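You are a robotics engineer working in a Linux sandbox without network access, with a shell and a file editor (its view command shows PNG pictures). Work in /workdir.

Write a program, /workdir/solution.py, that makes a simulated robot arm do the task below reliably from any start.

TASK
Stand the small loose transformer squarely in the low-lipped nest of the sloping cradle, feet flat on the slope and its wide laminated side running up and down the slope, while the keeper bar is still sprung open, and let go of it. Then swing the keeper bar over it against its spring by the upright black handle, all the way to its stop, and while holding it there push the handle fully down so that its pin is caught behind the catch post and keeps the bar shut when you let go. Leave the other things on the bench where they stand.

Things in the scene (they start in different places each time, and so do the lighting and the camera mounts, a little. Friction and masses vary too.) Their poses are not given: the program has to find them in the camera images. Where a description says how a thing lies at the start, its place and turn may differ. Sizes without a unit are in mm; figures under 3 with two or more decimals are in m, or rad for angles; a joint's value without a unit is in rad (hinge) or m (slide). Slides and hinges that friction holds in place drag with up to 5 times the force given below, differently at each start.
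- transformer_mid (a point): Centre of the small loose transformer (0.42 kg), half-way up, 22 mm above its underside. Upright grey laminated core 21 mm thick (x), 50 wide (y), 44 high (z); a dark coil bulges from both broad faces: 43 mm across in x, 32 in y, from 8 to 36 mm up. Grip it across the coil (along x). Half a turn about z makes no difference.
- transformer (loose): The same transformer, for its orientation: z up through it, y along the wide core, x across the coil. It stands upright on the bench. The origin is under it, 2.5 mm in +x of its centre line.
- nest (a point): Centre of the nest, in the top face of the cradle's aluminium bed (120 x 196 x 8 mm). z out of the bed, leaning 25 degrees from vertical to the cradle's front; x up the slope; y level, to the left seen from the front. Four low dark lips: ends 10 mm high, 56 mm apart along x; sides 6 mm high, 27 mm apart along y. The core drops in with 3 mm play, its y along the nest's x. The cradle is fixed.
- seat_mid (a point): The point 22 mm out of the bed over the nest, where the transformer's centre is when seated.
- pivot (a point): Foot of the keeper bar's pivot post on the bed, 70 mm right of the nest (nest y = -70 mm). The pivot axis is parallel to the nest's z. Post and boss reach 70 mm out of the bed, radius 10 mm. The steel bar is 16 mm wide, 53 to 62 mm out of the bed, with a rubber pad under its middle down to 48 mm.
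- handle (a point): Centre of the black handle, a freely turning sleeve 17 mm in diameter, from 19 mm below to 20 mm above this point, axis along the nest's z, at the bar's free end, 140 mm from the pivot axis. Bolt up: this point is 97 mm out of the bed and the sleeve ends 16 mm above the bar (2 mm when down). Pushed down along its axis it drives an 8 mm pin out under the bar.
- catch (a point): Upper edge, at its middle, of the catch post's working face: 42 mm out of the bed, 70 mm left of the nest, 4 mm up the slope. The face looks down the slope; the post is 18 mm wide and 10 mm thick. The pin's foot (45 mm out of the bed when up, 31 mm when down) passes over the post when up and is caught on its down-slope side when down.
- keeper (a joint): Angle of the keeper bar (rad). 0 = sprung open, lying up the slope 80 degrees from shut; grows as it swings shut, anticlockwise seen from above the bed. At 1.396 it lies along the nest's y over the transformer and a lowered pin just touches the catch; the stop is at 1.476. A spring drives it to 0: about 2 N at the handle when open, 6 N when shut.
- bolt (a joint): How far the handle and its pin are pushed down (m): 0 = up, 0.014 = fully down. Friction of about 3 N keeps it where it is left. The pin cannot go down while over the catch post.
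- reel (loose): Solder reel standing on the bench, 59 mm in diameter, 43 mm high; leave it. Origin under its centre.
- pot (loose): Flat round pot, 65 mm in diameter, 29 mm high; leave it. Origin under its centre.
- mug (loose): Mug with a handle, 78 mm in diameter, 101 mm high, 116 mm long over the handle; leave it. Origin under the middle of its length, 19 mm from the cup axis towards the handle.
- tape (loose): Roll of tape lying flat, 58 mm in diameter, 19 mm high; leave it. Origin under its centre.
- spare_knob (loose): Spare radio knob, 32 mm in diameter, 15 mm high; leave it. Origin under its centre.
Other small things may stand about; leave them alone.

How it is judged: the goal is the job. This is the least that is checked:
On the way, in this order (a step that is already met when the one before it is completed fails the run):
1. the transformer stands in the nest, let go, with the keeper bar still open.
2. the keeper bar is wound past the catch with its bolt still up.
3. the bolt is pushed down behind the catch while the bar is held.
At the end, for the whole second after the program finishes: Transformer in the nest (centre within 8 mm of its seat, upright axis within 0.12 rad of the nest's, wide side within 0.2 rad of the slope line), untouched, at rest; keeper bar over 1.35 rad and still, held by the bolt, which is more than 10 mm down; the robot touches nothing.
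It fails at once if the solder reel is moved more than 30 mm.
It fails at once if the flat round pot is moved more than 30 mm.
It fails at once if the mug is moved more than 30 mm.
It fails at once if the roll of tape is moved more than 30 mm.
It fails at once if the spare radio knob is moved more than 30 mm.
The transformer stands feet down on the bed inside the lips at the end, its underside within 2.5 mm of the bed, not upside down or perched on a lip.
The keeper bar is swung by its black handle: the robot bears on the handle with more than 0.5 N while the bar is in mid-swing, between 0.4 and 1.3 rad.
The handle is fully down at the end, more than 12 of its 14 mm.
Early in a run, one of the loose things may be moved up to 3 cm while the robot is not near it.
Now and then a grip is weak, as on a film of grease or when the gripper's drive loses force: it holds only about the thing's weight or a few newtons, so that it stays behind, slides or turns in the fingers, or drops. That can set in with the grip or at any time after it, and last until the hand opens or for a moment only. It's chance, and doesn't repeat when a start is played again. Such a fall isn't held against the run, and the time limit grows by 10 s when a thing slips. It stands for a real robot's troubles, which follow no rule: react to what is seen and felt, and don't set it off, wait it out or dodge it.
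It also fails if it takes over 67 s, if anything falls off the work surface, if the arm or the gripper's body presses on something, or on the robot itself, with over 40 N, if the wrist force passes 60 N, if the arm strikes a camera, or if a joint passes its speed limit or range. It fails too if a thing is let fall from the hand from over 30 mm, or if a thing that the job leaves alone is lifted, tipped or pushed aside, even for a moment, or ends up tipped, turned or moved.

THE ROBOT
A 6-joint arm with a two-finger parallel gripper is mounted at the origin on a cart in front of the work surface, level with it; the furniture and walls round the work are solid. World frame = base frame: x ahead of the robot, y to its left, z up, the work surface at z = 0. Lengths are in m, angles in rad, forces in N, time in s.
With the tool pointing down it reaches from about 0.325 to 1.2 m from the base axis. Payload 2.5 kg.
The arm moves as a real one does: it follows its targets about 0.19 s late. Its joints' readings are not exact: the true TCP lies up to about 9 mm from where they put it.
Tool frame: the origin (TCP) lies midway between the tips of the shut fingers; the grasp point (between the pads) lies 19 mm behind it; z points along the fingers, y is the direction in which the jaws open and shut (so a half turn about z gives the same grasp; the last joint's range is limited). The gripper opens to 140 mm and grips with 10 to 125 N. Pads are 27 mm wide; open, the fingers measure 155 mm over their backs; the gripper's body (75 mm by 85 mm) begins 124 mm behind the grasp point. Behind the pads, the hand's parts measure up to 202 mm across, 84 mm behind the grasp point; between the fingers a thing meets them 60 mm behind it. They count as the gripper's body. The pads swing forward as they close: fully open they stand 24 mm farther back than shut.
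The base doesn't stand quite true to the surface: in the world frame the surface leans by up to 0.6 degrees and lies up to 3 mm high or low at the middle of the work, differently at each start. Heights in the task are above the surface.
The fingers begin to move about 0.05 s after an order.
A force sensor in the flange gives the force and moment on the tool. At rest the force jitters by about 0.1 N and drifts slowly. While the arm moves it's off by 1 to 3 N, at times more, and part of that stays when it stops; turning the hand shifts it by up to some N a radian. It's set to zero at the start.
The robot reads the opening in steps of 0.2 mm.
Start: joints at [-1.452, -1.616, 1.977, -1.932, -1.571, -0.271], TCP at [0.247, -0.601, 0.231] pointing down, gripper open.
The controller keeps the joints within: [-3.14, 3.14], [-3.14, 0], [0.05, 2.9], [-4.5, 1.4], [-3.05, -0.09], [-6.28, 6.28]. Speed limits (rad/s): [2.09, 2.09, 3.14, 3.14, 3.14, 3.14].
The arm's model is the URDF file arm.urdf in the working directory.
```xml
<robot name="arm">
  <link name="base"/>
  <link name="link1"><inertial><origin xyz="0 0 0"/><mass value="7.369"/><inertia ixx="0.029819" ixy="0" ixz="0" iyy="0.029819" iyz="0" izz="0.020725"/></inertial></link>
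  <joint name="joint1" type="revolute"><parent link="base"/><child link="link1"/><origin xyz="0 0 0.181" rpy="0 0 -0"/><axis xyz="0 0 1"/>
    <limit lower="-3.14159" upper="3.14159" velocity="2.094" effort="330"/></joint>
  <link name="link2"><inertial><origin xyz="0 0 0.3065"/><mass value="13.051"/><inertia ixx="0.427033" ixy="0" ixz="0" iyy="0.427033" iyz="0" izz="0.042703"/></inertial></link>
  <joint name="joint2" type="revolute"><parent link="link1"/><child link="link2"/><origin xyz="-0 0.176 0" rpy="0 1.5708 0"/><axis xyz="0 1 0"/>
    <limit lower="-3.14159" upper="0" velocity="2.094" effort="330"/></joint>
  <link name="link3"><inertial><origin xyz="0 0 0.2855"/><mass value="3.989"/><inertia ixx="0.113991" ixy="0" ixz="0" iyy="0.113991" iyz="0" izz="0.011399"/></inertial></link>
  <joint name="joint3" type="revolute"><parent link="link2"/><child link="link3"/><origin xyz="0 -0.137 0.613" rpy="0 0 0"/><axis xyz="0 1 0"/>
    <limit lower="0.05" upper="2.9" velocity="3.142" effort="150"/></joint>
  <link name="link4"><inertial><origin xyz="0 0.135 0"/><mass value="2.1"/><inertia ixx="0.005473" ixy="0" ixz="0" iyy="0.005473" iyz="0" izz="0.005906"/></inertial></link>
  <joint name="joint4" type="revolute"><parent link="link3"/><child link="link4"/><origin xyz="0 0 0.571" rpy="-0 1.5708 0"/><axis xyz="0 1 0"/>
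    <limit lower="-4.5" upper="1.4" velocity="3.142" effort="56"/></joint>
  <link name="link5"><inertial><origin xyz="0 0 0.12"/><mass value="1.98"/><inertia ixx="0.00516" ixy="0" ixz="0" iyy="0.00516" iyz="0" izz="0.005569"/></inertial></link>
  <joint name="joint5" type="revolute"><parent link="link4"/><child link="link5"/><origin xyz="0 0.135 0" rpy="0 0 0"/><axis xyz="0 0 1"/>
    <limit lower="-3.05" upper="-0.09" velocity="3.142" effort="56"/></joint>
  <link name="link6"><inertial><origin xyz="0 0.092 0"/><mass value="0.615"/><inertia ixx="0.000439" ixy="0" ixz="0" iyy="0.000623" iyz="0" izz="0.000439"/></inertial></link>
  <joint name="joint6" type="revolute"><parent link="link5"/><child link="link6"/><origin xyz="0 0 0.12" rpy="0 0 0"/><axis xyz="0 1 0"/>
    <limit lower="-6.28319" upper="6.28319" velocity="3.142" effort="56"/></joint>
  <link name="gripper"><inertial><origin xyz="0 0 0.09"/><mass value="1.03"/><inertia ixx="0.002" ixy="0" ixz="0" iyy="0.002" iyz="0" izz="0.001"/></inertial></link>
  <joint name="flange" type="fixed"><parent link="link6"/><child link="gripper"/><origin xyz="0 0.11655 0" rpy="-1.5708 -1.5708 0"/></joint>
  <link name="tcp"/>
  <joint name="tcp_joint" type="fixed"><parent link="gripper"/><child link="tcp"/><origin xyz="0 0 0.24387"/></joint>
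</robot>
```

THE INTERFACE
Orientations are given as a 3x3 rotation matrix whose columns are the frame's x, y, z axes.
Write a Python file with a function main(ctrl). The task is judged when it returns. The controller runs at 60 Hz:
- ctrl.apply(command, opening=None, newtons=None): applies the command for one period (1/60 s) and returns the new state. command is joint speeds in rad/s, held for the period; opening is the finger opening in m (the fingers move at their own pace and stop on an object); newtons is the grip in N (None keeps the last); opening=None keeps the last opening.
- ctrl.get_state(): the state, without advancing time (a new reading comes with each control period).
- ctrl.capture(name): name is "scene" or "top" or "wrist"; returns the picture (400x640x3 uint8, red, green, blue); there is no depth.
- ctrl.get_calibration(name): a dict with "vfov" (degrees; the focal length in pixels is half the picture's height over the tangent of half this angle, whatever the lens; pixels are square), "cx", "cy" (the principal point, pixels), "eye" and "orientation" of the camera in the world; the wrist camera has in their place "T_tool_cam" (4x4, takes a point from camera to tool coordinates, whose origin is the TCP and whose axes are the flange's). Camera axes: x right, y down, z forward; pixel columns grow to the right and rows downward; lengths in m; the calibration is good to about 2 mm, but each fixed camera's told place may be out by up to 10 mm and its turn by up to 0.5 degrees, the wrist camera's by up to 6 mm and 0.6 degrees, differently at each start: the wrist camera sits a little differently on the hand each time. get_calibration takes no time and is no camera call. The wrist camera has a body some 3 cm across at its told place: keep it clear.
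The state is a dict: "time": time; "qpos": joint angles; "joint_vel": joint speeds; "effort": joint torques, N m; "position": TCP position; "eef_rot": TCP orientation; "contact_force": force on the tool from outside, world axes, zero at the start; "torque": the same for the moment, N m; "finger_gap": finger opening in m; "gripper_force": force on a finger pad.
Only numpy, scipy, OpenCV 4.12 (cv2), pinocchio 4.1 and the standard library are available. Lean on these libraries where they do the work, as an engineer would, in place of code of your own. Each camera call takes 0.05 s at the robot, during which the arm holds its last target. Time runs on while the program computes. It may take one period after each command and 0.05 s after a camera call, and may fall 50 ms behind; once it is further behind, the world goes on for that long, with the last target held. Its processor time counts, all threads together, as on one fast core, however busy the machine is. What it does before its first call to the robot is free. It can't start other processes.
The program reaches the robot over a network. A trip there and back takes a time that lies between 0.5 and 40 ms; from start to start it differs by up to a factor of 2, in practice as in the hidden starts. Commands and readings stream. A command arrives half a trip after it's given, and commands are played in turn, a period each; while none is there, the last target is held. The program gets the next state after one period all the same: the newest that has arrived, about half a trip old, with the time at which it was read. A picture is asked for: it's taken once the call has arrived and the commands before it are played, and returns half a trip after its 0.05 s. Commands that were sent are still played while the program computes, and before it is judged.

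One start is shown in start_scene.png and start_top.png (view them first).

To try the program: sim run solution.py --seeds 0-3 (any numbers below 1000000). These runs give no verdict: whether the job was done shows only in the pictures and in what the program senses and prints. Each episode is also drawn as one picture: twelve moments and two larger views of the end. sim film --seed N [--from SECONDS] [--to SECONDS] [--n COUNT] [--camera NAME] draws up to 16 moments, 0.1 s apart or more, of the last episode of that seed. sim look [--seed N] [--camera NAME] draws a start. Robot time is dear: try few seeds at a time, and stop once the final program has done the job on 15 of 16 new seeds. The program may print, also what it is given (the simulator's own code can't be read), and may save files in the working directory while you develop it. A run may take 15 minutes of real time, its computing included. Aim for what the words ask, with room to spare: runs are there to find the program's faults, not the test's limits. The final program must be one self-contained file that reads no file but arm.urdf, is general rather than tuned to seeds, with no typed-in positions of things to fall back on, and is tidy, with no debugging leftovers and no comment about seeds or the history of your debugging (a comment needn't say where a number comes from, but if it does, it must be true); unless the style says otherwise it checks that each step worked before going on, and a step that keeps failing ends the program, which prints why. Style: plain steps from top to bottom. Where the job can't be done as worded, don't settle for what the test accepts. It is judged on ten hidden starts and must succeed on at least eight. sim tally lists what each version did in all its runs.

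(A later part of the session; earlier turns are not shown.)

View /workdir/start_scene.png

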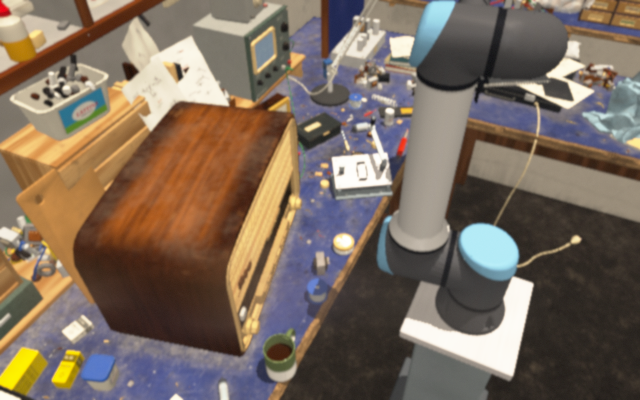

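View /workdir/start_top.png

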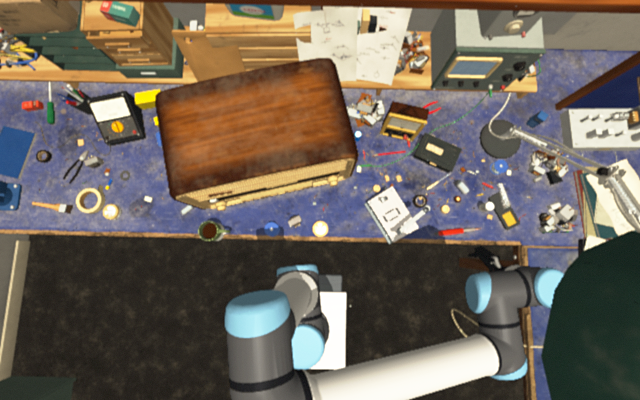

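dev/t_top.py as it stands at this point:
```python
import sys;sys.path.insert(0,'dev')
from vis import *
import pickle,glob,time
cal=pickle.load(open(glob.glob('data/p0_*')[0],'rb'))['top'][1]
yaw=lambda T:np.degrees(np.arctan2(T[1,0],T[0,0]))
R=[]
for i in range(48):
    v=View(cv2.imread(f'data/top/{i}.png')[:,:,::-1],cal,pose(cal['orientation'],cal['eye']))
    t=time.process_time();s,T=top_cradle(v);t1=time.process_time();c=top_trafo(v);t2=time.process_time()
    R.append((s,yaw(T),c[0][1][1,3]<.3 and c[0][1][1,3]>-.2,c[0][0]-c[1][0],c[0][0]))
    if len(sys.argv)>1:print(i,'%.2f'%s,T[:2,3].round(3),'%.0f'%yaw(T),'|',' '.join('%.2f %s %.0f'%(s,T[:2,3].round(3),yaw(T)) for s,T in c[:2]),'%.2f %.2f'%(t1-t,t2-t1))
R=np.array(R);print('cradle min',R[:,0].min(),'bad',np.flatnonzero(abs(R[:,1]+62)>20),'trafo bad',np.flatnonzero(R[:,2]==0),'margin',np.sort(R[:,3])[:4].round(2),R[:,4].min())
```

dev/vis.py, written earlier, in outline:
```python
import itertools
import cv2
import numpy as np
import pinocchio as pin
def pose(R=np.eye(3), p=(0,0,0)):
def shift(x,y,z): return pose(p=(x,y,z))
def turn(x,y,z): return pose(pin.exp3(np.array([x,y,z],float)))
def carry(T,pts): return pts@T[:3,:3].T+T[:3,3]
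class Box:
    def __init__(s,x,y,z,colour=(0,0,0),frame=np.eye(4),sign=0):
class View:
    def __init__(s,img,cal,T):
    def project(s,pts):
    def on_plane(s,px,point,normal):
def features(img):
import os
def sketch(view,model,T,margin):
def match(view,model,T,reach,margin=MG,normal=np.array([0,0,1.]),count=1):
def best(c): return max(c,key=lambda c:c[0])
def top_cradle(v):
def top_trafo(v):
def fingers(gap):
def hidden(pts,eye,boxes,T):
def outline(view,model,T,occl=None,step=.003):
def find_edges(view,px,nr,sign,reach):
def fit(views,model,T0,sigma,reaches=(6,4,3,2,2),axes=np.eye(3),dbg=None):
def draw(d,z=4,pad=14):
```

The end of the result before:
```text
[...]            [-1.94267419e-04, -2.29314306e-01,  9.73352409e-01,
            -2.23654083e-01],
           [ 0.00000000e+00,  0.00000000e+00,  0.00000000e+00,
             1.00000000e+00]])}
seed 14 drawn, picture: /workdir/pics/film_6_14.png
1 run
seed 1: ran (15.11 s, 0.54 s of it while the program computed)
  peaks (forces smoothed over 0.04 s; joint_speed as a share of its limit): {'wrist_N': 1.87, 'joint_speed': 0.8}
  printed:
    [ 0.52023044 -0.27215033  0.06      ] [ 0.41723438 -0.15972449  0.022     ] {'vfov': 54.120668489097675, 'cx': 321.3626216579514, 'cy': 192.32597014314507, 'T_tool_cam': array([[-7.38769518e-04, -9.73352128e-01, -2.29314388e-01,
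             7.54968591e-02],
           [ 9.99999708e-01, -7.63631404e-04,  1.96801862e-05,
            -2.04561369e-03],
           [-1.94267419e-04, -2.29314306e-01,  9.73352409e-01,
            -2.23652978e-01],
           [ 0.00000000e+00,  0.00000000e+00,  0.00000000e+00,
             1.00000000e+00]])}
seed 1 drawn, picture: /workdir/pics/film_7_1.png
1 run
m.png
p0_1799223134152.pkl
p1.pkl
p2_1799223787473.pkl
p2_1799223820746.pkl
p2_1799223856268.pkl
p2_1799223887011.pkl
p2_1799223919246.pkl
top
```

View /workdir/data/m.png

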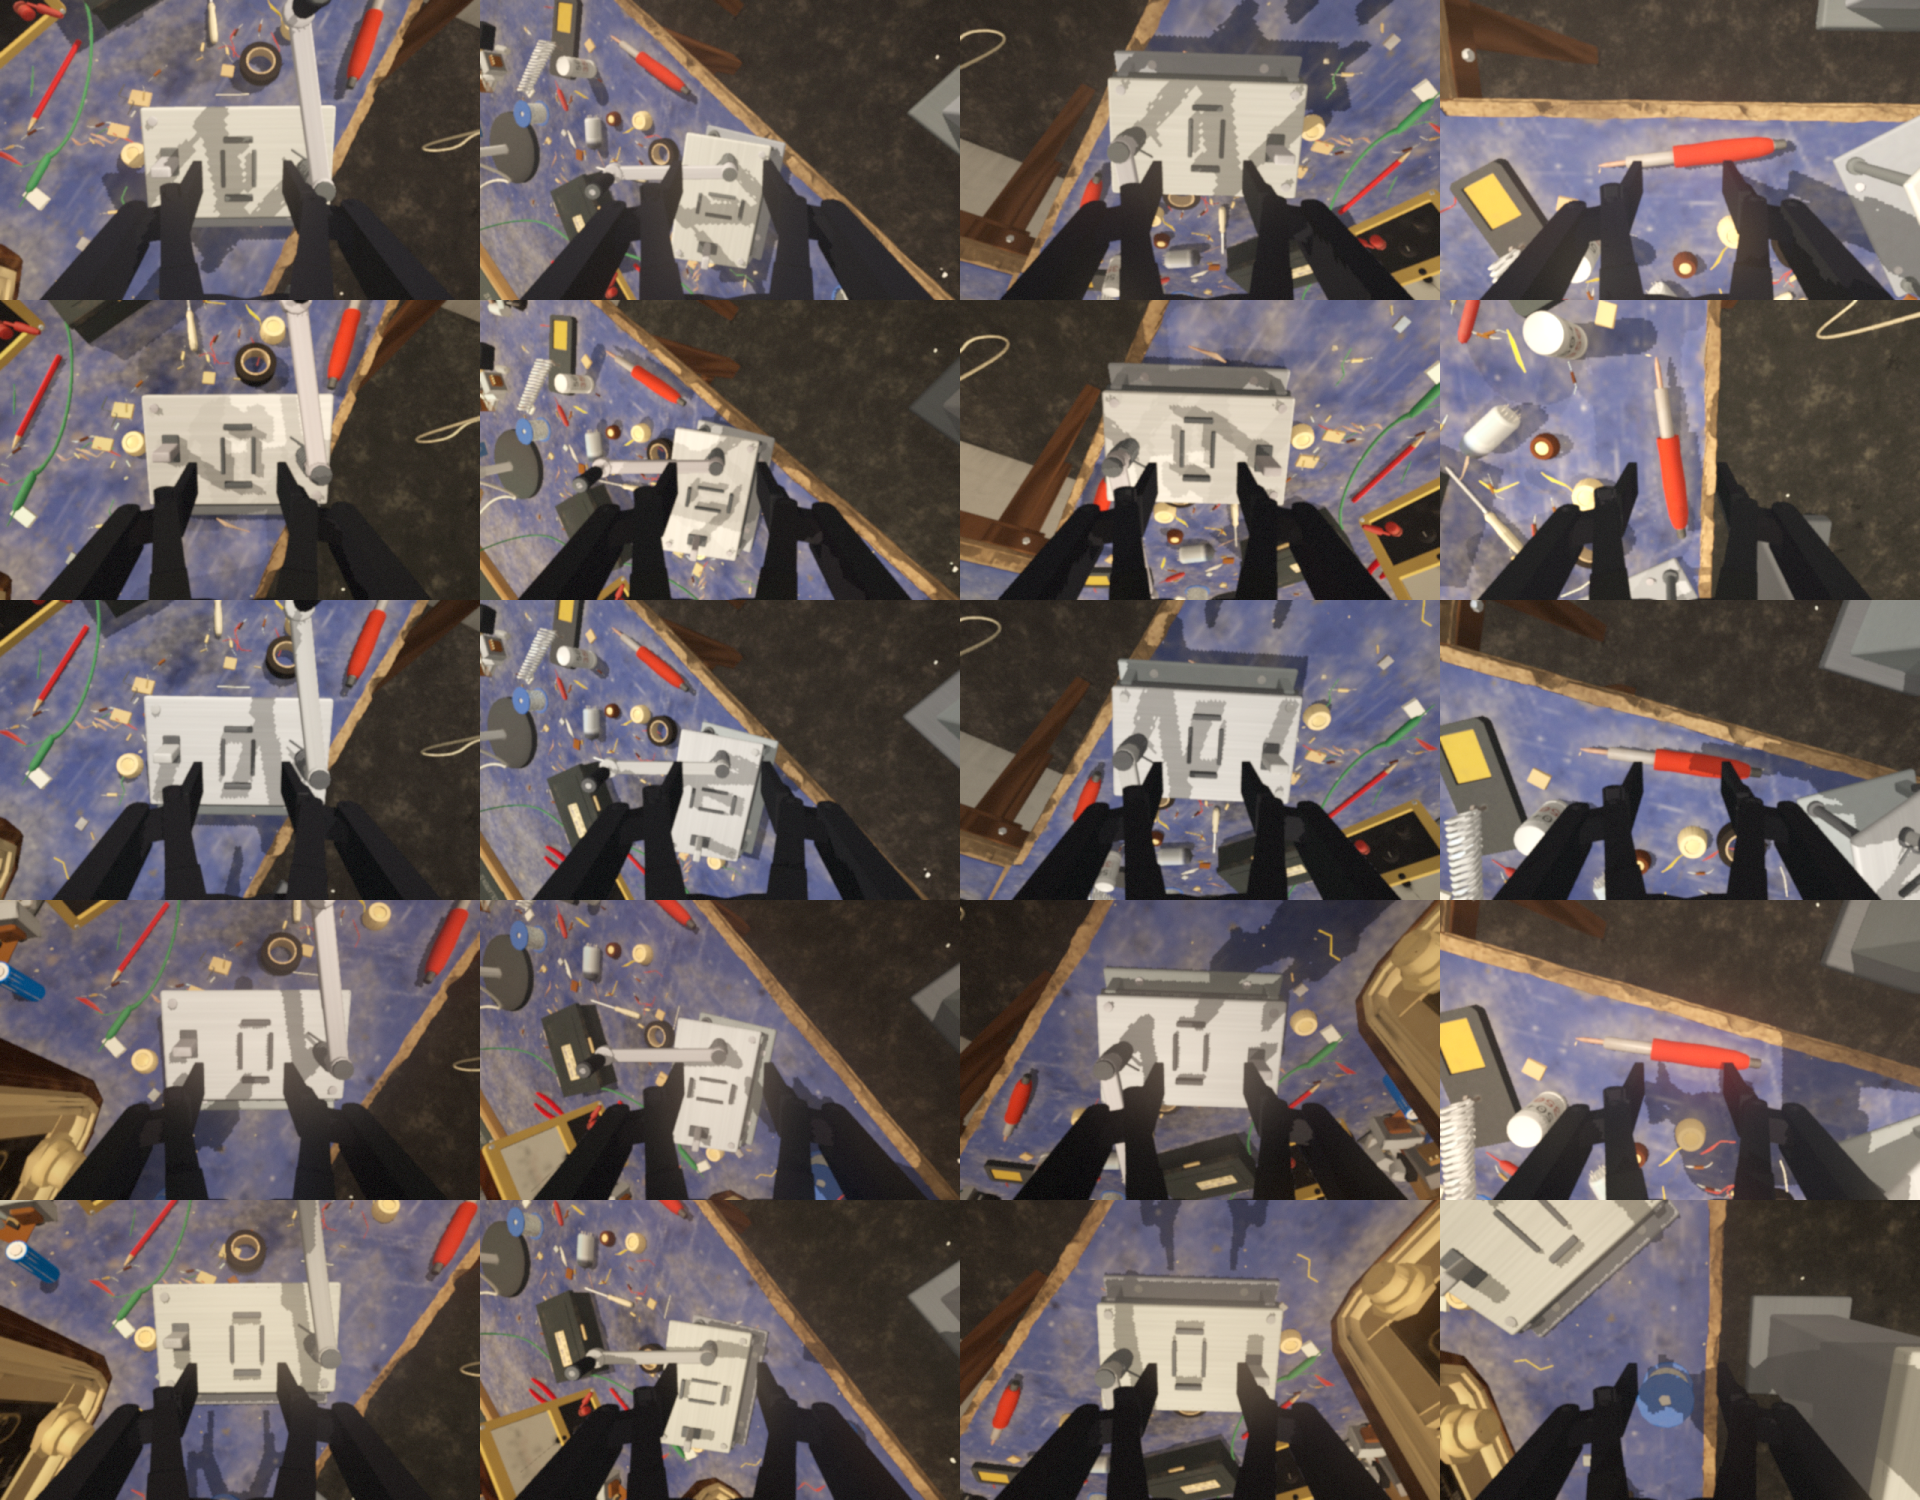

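```bash
cd /workdir; sed -i '/^TRAFO=\[Box((-21.5,21.5)/d' dev/vis.py; python dev/t_top.py
cat > dev/ba.py <<'E'
import sys;sys.path.insert(0,'dev')
from vis import *
import vis,pickle,time,glob
from scipy.optimize import least_squares
from scipy.spatial.transform import Rotation as Rot
np.set_printoptions(precision=2,suppress=True,linewidth=200)
show=lambda T:(T[:3,3]*1e3,Rot.from_matrix(T[:3,:3]).as_euler('ZYX',degrees=True))
def proj(s,pts):
    p=carry(inv(s.T),pts);n=p[...,:2]/p[...,2:];return s.c+s.f*n*(1+s.k*(n*n).sum(-1,keepdims=True))
View.project=proj;View.k=0
tw=lambda x:shift(*x[:3])@turn(*x[3:6])
ims=[];out=[]
for f in sorted(glob.glob('data/p2_*')):
    sh,cal,N,X,top,tc=pickle.load(open(f,'rb'))
    V=[]
    for im,s in sh[:5]:
        tool=pose(s['eef_rot'],s['position']);v=View(im,cal,tool@cal['T_tool_cam']);v.tool=tool;v.gap=s['finger_gap'];V.append(v)
    Ts=[]
    for v in V:
        s,T=best([match(v,CRADLE,N@turn(0,0,a),.03,margin=10)[0] for a in np.radians([-3,0,3])])
        T,q=fit([v],CRADLE,T,[.02]*3+[.002,.002,.05],reaches=(10,8,6,4,3,2,2));print('  %.2f %.2f'%(s,q),*show(T));Ts.append(T)
    x=np.zeros(13);N=Ts[0]
    def setx(x):
        for v in V: v.T=v.tool@shift(*x[6:9])@cal['T_tool_cam']@turn(*x[9:12]);v.k=x[12]
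        return N@tw(x)
    for it in range(5):
        obs=[]
        for v,T in zip(V,Ts):
            if it: T=setx(x)
            P,nr,S=outline(v,CRADLE,T);px=v.project(carry(T,P));off,w=find_edges(v,px,nr,S,3);obs.append((v,P,nr,px+off[:,None]*nr,w*(S==1)))
        def res(x):
            T=setx(x);return np.concatenate([w*((v.project(carry(T,P))-q)*nr).sum(1) for v,P,nr,q,w in obs]+[x[6:12]/.01])
        r=least_squares(res,x,loss='cauchy',f_scale=.5,x_scale=.01);x=r.x
    T=setx(x);print(*show(T),'cam',x[6:9]*1e3,np.degrees(x[9:12]),'k %.3f'%x[12],'mad',np.median(abs(r.fun[r.fun!=0])))
    ims+=[draw((v,v.project(carry(T,P)),q,w),2) for v,P,nr,q,w in [obs[i] for i in (0,1,2,4)]]
    out.append((T,[(v.img,v.T,v.tool,v.gap) for v in V],x[12],cal))
sheet(ims,1900);pickle.dump(out,open('data/ba.pkl','wb'))
E
python dev/ba.py
```

View /workdir/data/m.png

```text
cradle min 0.499487042427063 bad [] trafo bad [] margin [0.11 0.15 0.16 0.16] 0.603880763053894
  0.33 0.69 [ 463.   -356.49   65.85] [-60.51 -25.01  -0.01]
  0.23 0.71 [ 463.25 -357.1    66.43] [-60.47 -25.     0.07]
  0.23 0.69 [ 468.03 -357.88   69.37] [-60.62 -24.99   0.02]
  0.16 0.71 [ 462.69 -362.83   68.69] [-60.53 -25.    -0.05]
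  0.10 0.70 [ 463.11 -361.97   68.86] [-60.39 -24.99  -0.06]
[ 463.37 -360.54   65.45] [-60.27 -25.13  -0.13] cam [ 0.3  -0.45  0.01] [ 0.45  0.32 -0.17] k 0.062 mad 0.25144262305643
  0.37 0.76 [ 463.07 -382.94   63.05] [-63.59 -25.    -0.  ]
  0.29 0.76 [ 462.53 -382.92   63.59] [-63.72 -25.     0.06]
  0.30 0.63 [ 468.78 -390.57   63.27] [-63.81 -25.02  -0.06]
  0.28 0.75 [ 453.91 -394.05   66.07] [-63.59 -24.98  -0.02]
  0.22 0.67 [ 454.63 -393.94   66.87] [-63.56 -24.97  -0.  ]
[ 459.13 -388.79   63.71] [-63.65 -24.36  -1.01] cam [ 4.45  3.85 -0.02] [-0.12  0.37  0.09] k 0.071 mad 0.20490986953589982
  0.37 0.72 [ 463.06 -359.81   58.92] [-58.98 -25.03   0.14]
  0.34 0.66 [ 462.34 -359.75   59.27] [-58.91 -25.05   0.23]
  0.26 0.60 [ 471.43 -362.51   56.26] [-59.08 -25.02  -0.03]
  0.33 0.72 [ 461.16 -367.15   61.28] [-59.11 -24.98  -0.02]
  0.29 0.66 [ 462.43 -367.31   61.95] [-59.09 -24.97  -0.  ]
[ 462.13 -363.95   59.5 ] [-58.77 -25.04   0.66] cam [ 5.97 -0.43 -0.02] [-0.39  0.46 -0.18] k 0.059 mad 0.21378153934619482
  0.36 0.64 [ 513.01 -304.76   60.36] [-53.02 -24.95   1.34]
  0.28 0.63 [ 512.84 -304.87   61.22] [-52.86 -24.93   1.36]
  0.33 0.65 [ 520.19 -304.75   62.1 ] [-52.89 -25.     0.02]
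  0.38 0.74 [ 515.62 -311.4    65.28] [-52.8  -24.97  -0.02]
  0.33 0.68 [ 516.64 -311.09   65.5 ] [-52.64 -24.96  -0.04]
[ 514.91 -308.33   62.57] [-52.71 -24.54  -0.43] cam [ 4.91 -1.16  0.08] [-0.08  0.29 -0.04] k 0.068 mad 0.2642952738045231
  0.39 0.70 [ 521.48 -280.24   60.48] [-50.26 -24.98  -0.1 ]
  0.32 0.68 [ 521.7  -280.44   61.64] [-50.34 -24.97  -0.05]
  0.33 0.67 [ 529.6  -285.44   64.17] [-50.39 -25.02  -0.05]
  0.27 0.73 [ 518.65 -295.02   64.42] [-50.48 -24.97  -0.03]
  0.28 0.73 [ 519.27 -294.32   65.12] [-50.51 -24.92  -1.41]
[ 520.79 -288.08   61.39] [-50.57 -23.49  -0.46] cam [4.09 4.91 0.12] [0.18 0.11 0.15] k 0.064 mad 0.23522801734044907
```

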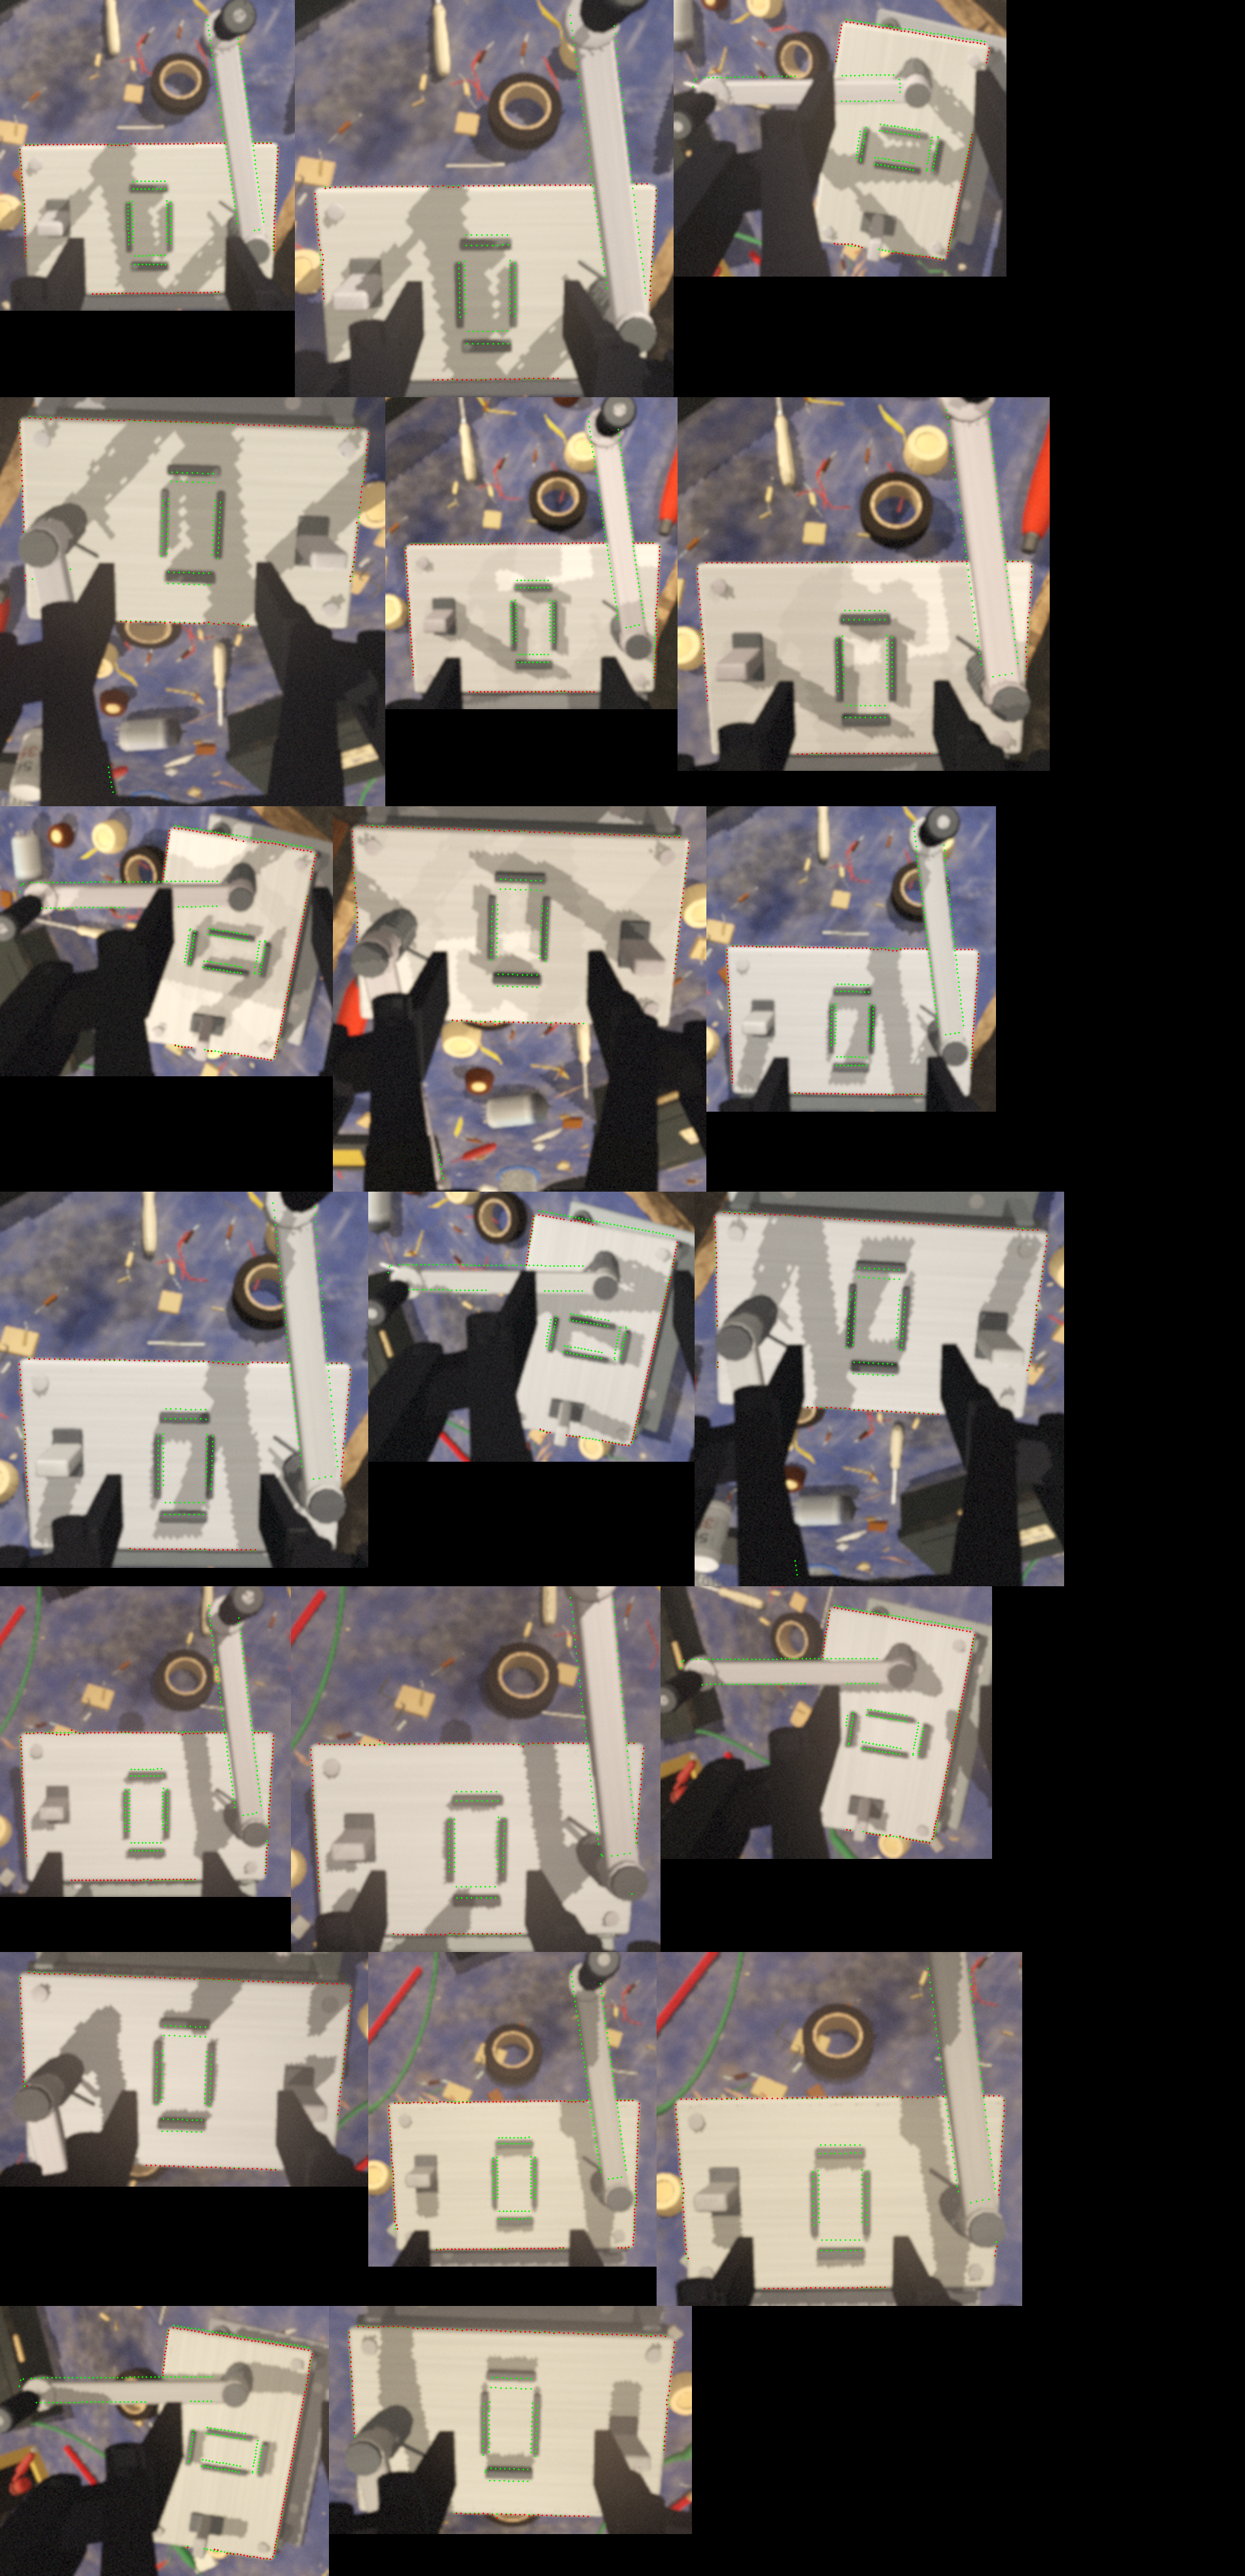

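```bash
cd /workdir; cat > dev/ba2.py <<'E'
import sys;sys.path.insert(0,'dev')
from vis import *
import vis,pickle,time,glob
from scipy.optimize import least_squares
from scipy.spatial.transform import Rotation as Rot
np.set_printoptions(precision=2,suppress=True,linewidth=200)
show=lambda T:(T[:3,3]*1e3,Rot.from_matrix(T[:3,:3]).as_euler('ZYX',degrees=True))
def proj(s,pts):
    p=carry(inv(s.T),pts);n=p[...,:2]/p[...,2:];return s.c+s.f*n*(1+s.k*(n*n).sum(-1,keepdims=True))
View.project=proj;View.k=0
tw=lambda x:shift(*x[:3])@turn(*x[3:6])
CRADLE[1]=Box((-60,60),(-98,98),(-.5,0),ALU,sign=1)
S=[];x=[]
for T,vs,k,cal in pickle.load(open('data/ba.pkl','rb')):
    V=[]
    for im,C,tool,gap in vs:
        v=View(im,cal,C);v.tool=tool;v.gap=gap;v.k=k;V.append(v)
    S.append((T,V,inv(tool)@C))
x=np.zeros(12*len(S)+3);x[-1]=.06
def setx(x):
    Ts=[]
    for i,(T,V,E) in enumerate(S):
        y=x[12*i:]
        for v in V: v.T=v.tool@shift(y[6],y[7],0)@E@turn(*y[9:12]);v.k=x[-1]
        Ts.append(T@tw(y))
    return Ts
for it in range(4):
    obs=[]
    for i,(T,(_,V,_)) in enumerate(zip(setx(x),S)):
        for v in V:
            P,nr,Sg=outline(v,CRADLE,T);m=Sg==1;P,nr,Sg=P[m],nr[m],Sg[m];px=v.project(carry(T,P));off,w=find_edges(v,px,nr,Sg,3);obs.append((i,v,P,nr,px+off[:,None]*nr,w))
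    def res(x):
        Ts=setx(x);return np.concatenate([w*((v.project(carry(Ts[i],P*(1+x[-3],1+x[-2],1)))-q)*nr).sum(1) for i,v,P,nr,q,w in obs]+[x[8::12]*1e3])
    r=least_squares(res,x,loss='cauchy',f_scale=.5,x_scale=.01,max_nfev=25);x=r.x
Ts=setx(x);print('bed',120*(1+x[-3]),196*(1+x[-2]),'k',x[-1],np.median(abs(r.fun[r.fun!=0])))
for T,(_,V,_) in zip(Ts,S):
    E=inv(V[0].tool)@V[0].T;print(*show(T),(E-cal['T_tool_cam'])[:3,3]*1e3,np.degrees(pin.log3(cal['T_tool_cam'][:3,:3].T@E[:3,:3])))
def rect(j,z,x0,x1,y0,y1,s):
    X,Y=np.meshgrid(np.arange(x1*s,x0*s-1,-1)/s,np.arange(y1*s,y0*s-1,-1)/s,indexing='ij');P=np.dstack([X,Y,0*X+z])*MM
    im=np.mean([cv2.remap(V[j].img,V[j].project(carry(T,P)).astype(np.float32),None,cv2.INTER_CUBIC) for T,(_,V,_) in zip(Ts,S)],0).astype(np.uint8)[:,:,::-1].copy()
    for a in range(-200,200,10):
        for b in range(-200,200,10): cv2.circle(im,((y1-b)*s,(x1-a)*s),2 if a==0 or b==0 else 1,(0,0,255),-1)
    return im
sheet([rect(1,0,-70,70,-110,110,4),rect(4,0,-70,70,-110,110,4)]+[rect(j,10,-40,40,-20,20,7) for j in (1,4)]+[rect(j,6,-40,40,-20,20,7) for j in (1,4)]+[rect(j,70,-20,20,-90,-50,7) for j in (0,4,2)]+[rect(j,42,-20,20,50,90,7) for j in (0,1,4)]+[rect(j,117,120,160,-70,-30,7) for j in (0,2)],1780)
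pickle.dump([(T,[(v.img,v.T,v.tool,v.gap) for v in V],x[-1],cal) for T,(_,V,_) in zip(Ts,S)],open('data/ba2.pkl','wb'))
E
python dev/ba2.py
```

View /workdir/data/m.png

```text
bed 118.30724412705057 193.2502526637152 k 0.004064674337527134 0.19962897834192547
[ 462.05 -358.66   71.49] [-60.53 -24.68   0.48] [-1.89  0.02  0.02] [0.53 0.25 0.05]
[ 457.67 -386.34   69.77] [-63.75 -24.42  -0.52] [ 2.2   4.1  -0.02] [-0.07  0.34  0.16]
[ 460.97 -361.69   65.37] [-58.92 -24.84   0.32] [ 3.36 -0.57 -0.02] [-0.27  0.49 -0.02]
[ 513.05 -306.03   68.5 ] [-52.72 -24.66  -0.08] [ 2.47 -1.13  0.08] [ 0.01  0.29 -0.06]
[ 518.74 -285.65   67.12] [-50.45 -24.04  -0.26] [1.6  4.81 0.12] [0.28 0.12 0.08]
```

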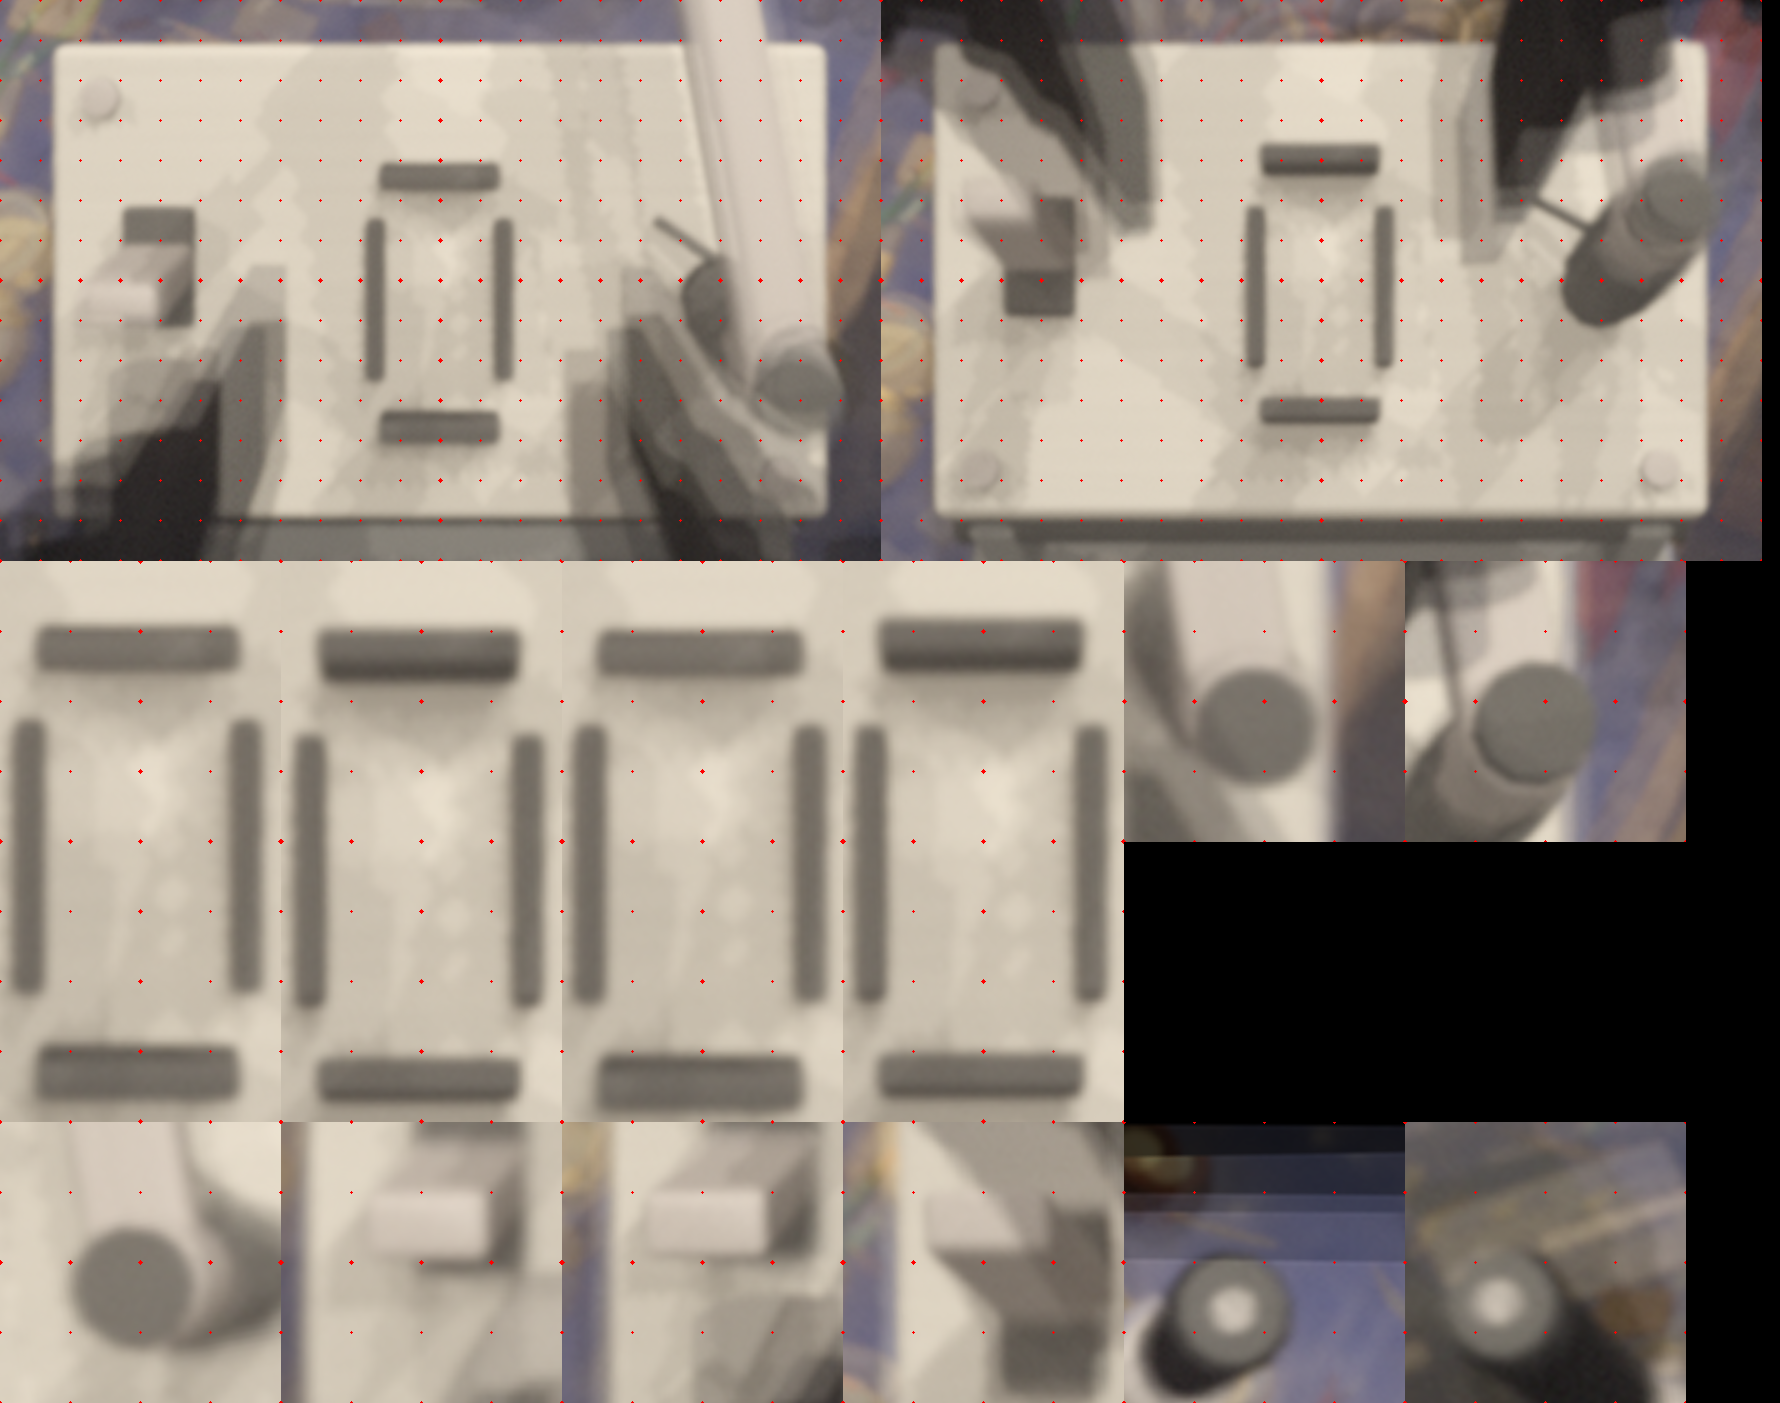

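```bash
cd /workdir; cat > dev/ba3.py <<'E'
import sys;sys.path.insert(0,'dev')
from vis import *
import vis,pickle,time,glob
from scipy.optimize import least_squares
from scipy.spatial.transform import Rotation as Rot
np.set_printoptions(precision=2,suppress=True,linewidth=200)
show=lambda T:(T[:3,3]*1e3,Rot.from_matrix(T[:3,:3]).as_euler('ZYX',degrees=True))
def proj(s,pts):
    p=carry(inv(s.T),pts);n=p[...,:2]/p[...,2:];return s.c+s.f*n*(1+s.k*(n*n).sum(-1,keepdims=True))
View.project=proj;View.k=0
tw=lambda x:shift(*x[:3])@turn(*x[3:6])
CRADLE[1]=Box((-57,63),(-98,98),(-.5,0),ALU,sign=1)
CRADLE[4]=Box((-20,20),(13.5,17.5),(0,6),sign=-1);CRADLE[5]=Box((-20,20),(-17.5,-13.5),(0,6),sign=-1)
CRADLE[8].sign=None
def disc(v,T,c,r,sg):
    a=np.arange(24)/24*2*np.pi;P=np.array(c)*MM+r*MM*np.c_[np.cos(a),np.sin(a),0*a];px=v.project(carry(T,P));n=px-px.mean(0);n/=np.linalg.norm(n,axis=1)[:,None]
    ok=~hidden(carry(T,P),v.T[:3,3],fingers(v.gap),v.tool)&(px>5).all(1)&(px<(635,395)).all(1)
    return P[ok],n[ok],np.full(ok.sum(),sg)
S=[]
for T,vs,k,cal in pickle.load(open('data/ba2.pkl','rb')):
    V=[]
    for im,C,tool,gap in vs:
        v=View(im,cal,C);v.tool=tool;v.gap=gap;v.k=k;V.append(v)
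    S.append((T@shift(-.003,0,0),V,inv(tool)@C))
f0=v.f;out=[]
for T0,V,E in S:
  for mode in ('k','f','fk'):
    x=np.zeros(20);x[12]=-.014*('f' in mode)
    def setx(x):
        for v in V: v.T=v.tool@shift(x[6],x[7],0)@E@turn(*x[9:12]);v.k=x[13];v.f=f0*(1+x[12])
        return T0@tw(x)
    for it in range(5):
        obs=[];T=setx(x)
        for v in V:
            P,nr,Sg=[np.concatenate(a) for a in zip(outline(v,CRADLE,T),disc(v,T,(0,-70,70),8.5,-1),disc(v,T,(137.87,-45.69,118),3.3,1))]
            px=v.project(carry(T,P));off,w=find_edges(v,px,nr,Sg,4 if it<2 else 2)
            G=np.zeros((len(P),3,6));bed=P[:,2]<1e-4;bed&=Sg==1
            G[:,0,0]=bed&(P[:,0]>.0625);G[:,0,1]=bed&(P[:,0]<-.0565);G[:,1,2]=bed*np.sign(P[:,1]);G[:,2,3]=P[:,2]>.1;G[:,2,4]=abs(P[:,2]-.07)<.001
            obs.append((v,P,nr,px+off[:,None]*nr,w,G))
        def res(x):
            T=setx(x);return np.concatenate([w*((v.project(carry(T,P+G@x[14:]))-q)*nr).sum(1) for v,P,nr,q,w,G in obs]+[x[[8,19]]*1e3,[x[12]*1e5*('f' not in mode),x[13]*1e5*('k' not in mode)]])
        r=least_squares(res,x,loss='cauchy',f_scale=.5,x_scale=.01,max_nfev=25);x=r.x
    T=setx(x);E2=inv(V[0].tool)@V[0].T
    print(mode,*show(T),(E2-cal['T_tool_cam'])[:3,3]*1e3,np.degrees(pin.log3(cal['T_tool_cam'][:3,:3].T@E2[:3,:3])),'f %.4f k %.3f'%(x[12],x[13]),x[14:19]*1e3,'%.1f'%r.cost)
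  out.append((T,[(v.img,v.T,v.tool,v.gap) for v in V],x[12],x[13],cal))
pickle.dump(out,open('data/ba3.pkl','wb'))
E
python dev/ba3.py
```

```text
k [ 460.08 -353.42   74.74] [-60.52 -24.32  -0.54] [-2.03  0.28  0.02] [0.38 0.2  0.11] f -0.0000 k -0.038 [-0.69  1.98 -1.44  1.17 -3.47] 59.0
f [ 459.02 -351.57   79.85] [-60.57 -24.55  -0.65] [-2.66  0.34  0.02] [0.29 0.2  0.15] f -0.0152 k -0.000 [-0.93  1.83 -1.68 -4.15 -4.43] 57.3
fk [ 460.02 -353.32   74.98] [-60.53 -24.31  -0.56] [-2.14  0.27  0.02] [0.38 0.21 0.11] f -0.0009 k -0.035 [-0.7   2.01 -1.5   0.77 -3.5 ] 59.1
k [ 454.67 -381.25   74.37] [-63.9  -24.37  -1.05] [ 2.01  3.9  -0.02] [-0.24  0.36  0.25] f -0.0000 k -0.021 [-1.22  2.   -1.97 -2.93 -3.74] 65.1
f [ 455.34 -382.33   70.62] [-63.71 -24.23  -0.88] [ 2.47  3.79 -0.02] [-0.18  0.37  0.12] f 0.0027 k -0.000 [-0.46  2.05 -1.86 -1.24 -2.32] 74.5
fk [ 453.42 -378.82   80.25] [-63.88 -24.46  -1.3 ] [ 1.16  3.85 -0.02] [-0.33  0.37  0.27] f -0.0189 k 0.013 [-1.17  1.94 -1.7  -2.51 -4.5 ] 52.9
k [ 457.81 -355.97   71.68] [-58.96 -24.77  -1.01] [ 2.7  -0.39 -0.02] [-0.43  0.46  0.05] f -0.0000 k -0.049 [-1.41  1.97 -1.25  0.14 -5.74] 56.1
f [ 456.35 -353.5    77.77] [-59.   -24.83  -0.8 ] [ 1.74 -0.52 -0.02] [-0.52  0.5   0.08] f -0.0236 k 0.000 [-1.19  1.71 -1.36 -4.69 -5.49] 55.2
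fk [ 456.35 -353.51   77.74] [-58.98 -24.83  -0.8 ] [ 1.72 -0.44 -0.02] [-0.52  0.48  0.06] f -0.0235 k -0.003 [-1.19  1.7  -1.25 -4.72 -5.35] 53.5
k [ 509.99 -301.58   72.56] [-52.7  -24.85  -0.61] [ 0.9  -0.94  0.08] [ 0.04  0.26 -0.04] f 0.0000 k -0.071 [-1.54  1.66 -1.91 -1.58 -2.12] 69.8
f [ 511.18 -303.18   68.69] [-52.76 -25.05  -0.69] [ 2.07 -0.98  0.08] [0.01 0.27 0.  ] f 0.0057 k -0.000 [-1.5   1.41 -1.96 -2.13 -2.03] 75.6
fk [ 510.81 -302.72   69.53] [-52.68 -24.87  -0.66] [ 1.2  -0.99  0.08] [ 0.11  0.27 -0.08] f 0.0084 k -0.080 [-1.44  1.65 -1.88 -0.87 -1.73] 69.7
k [ 515.8  -281.81   70.07] [-50.69 -24.52  -0.76] [0.87 4.78 0.12] [0.23 0.13 0.26] f 0.0000 k -0.096 [-1.35  1.37 -1.65  3.08 -2.26] 74.0
f [ 516.68 -282.81   66.36] [-50.52 -24.35  -0.94] [1.59 4.68 0.12] [0.26 0.14 0.12] f 0.0047 k -0.000 [-0.86  1.56 -1.72 -1.55 -2.48] 74.5
fk [ 515.93 -281.95   68.51] [-50.55 -24.19  -0.79] [1.14 4.62 0.12] [0.25 0.15 0.14] f 0.0046 k -0.098 [-0.82  1.71 -1.65  3.92 -2.39] 71.9
```

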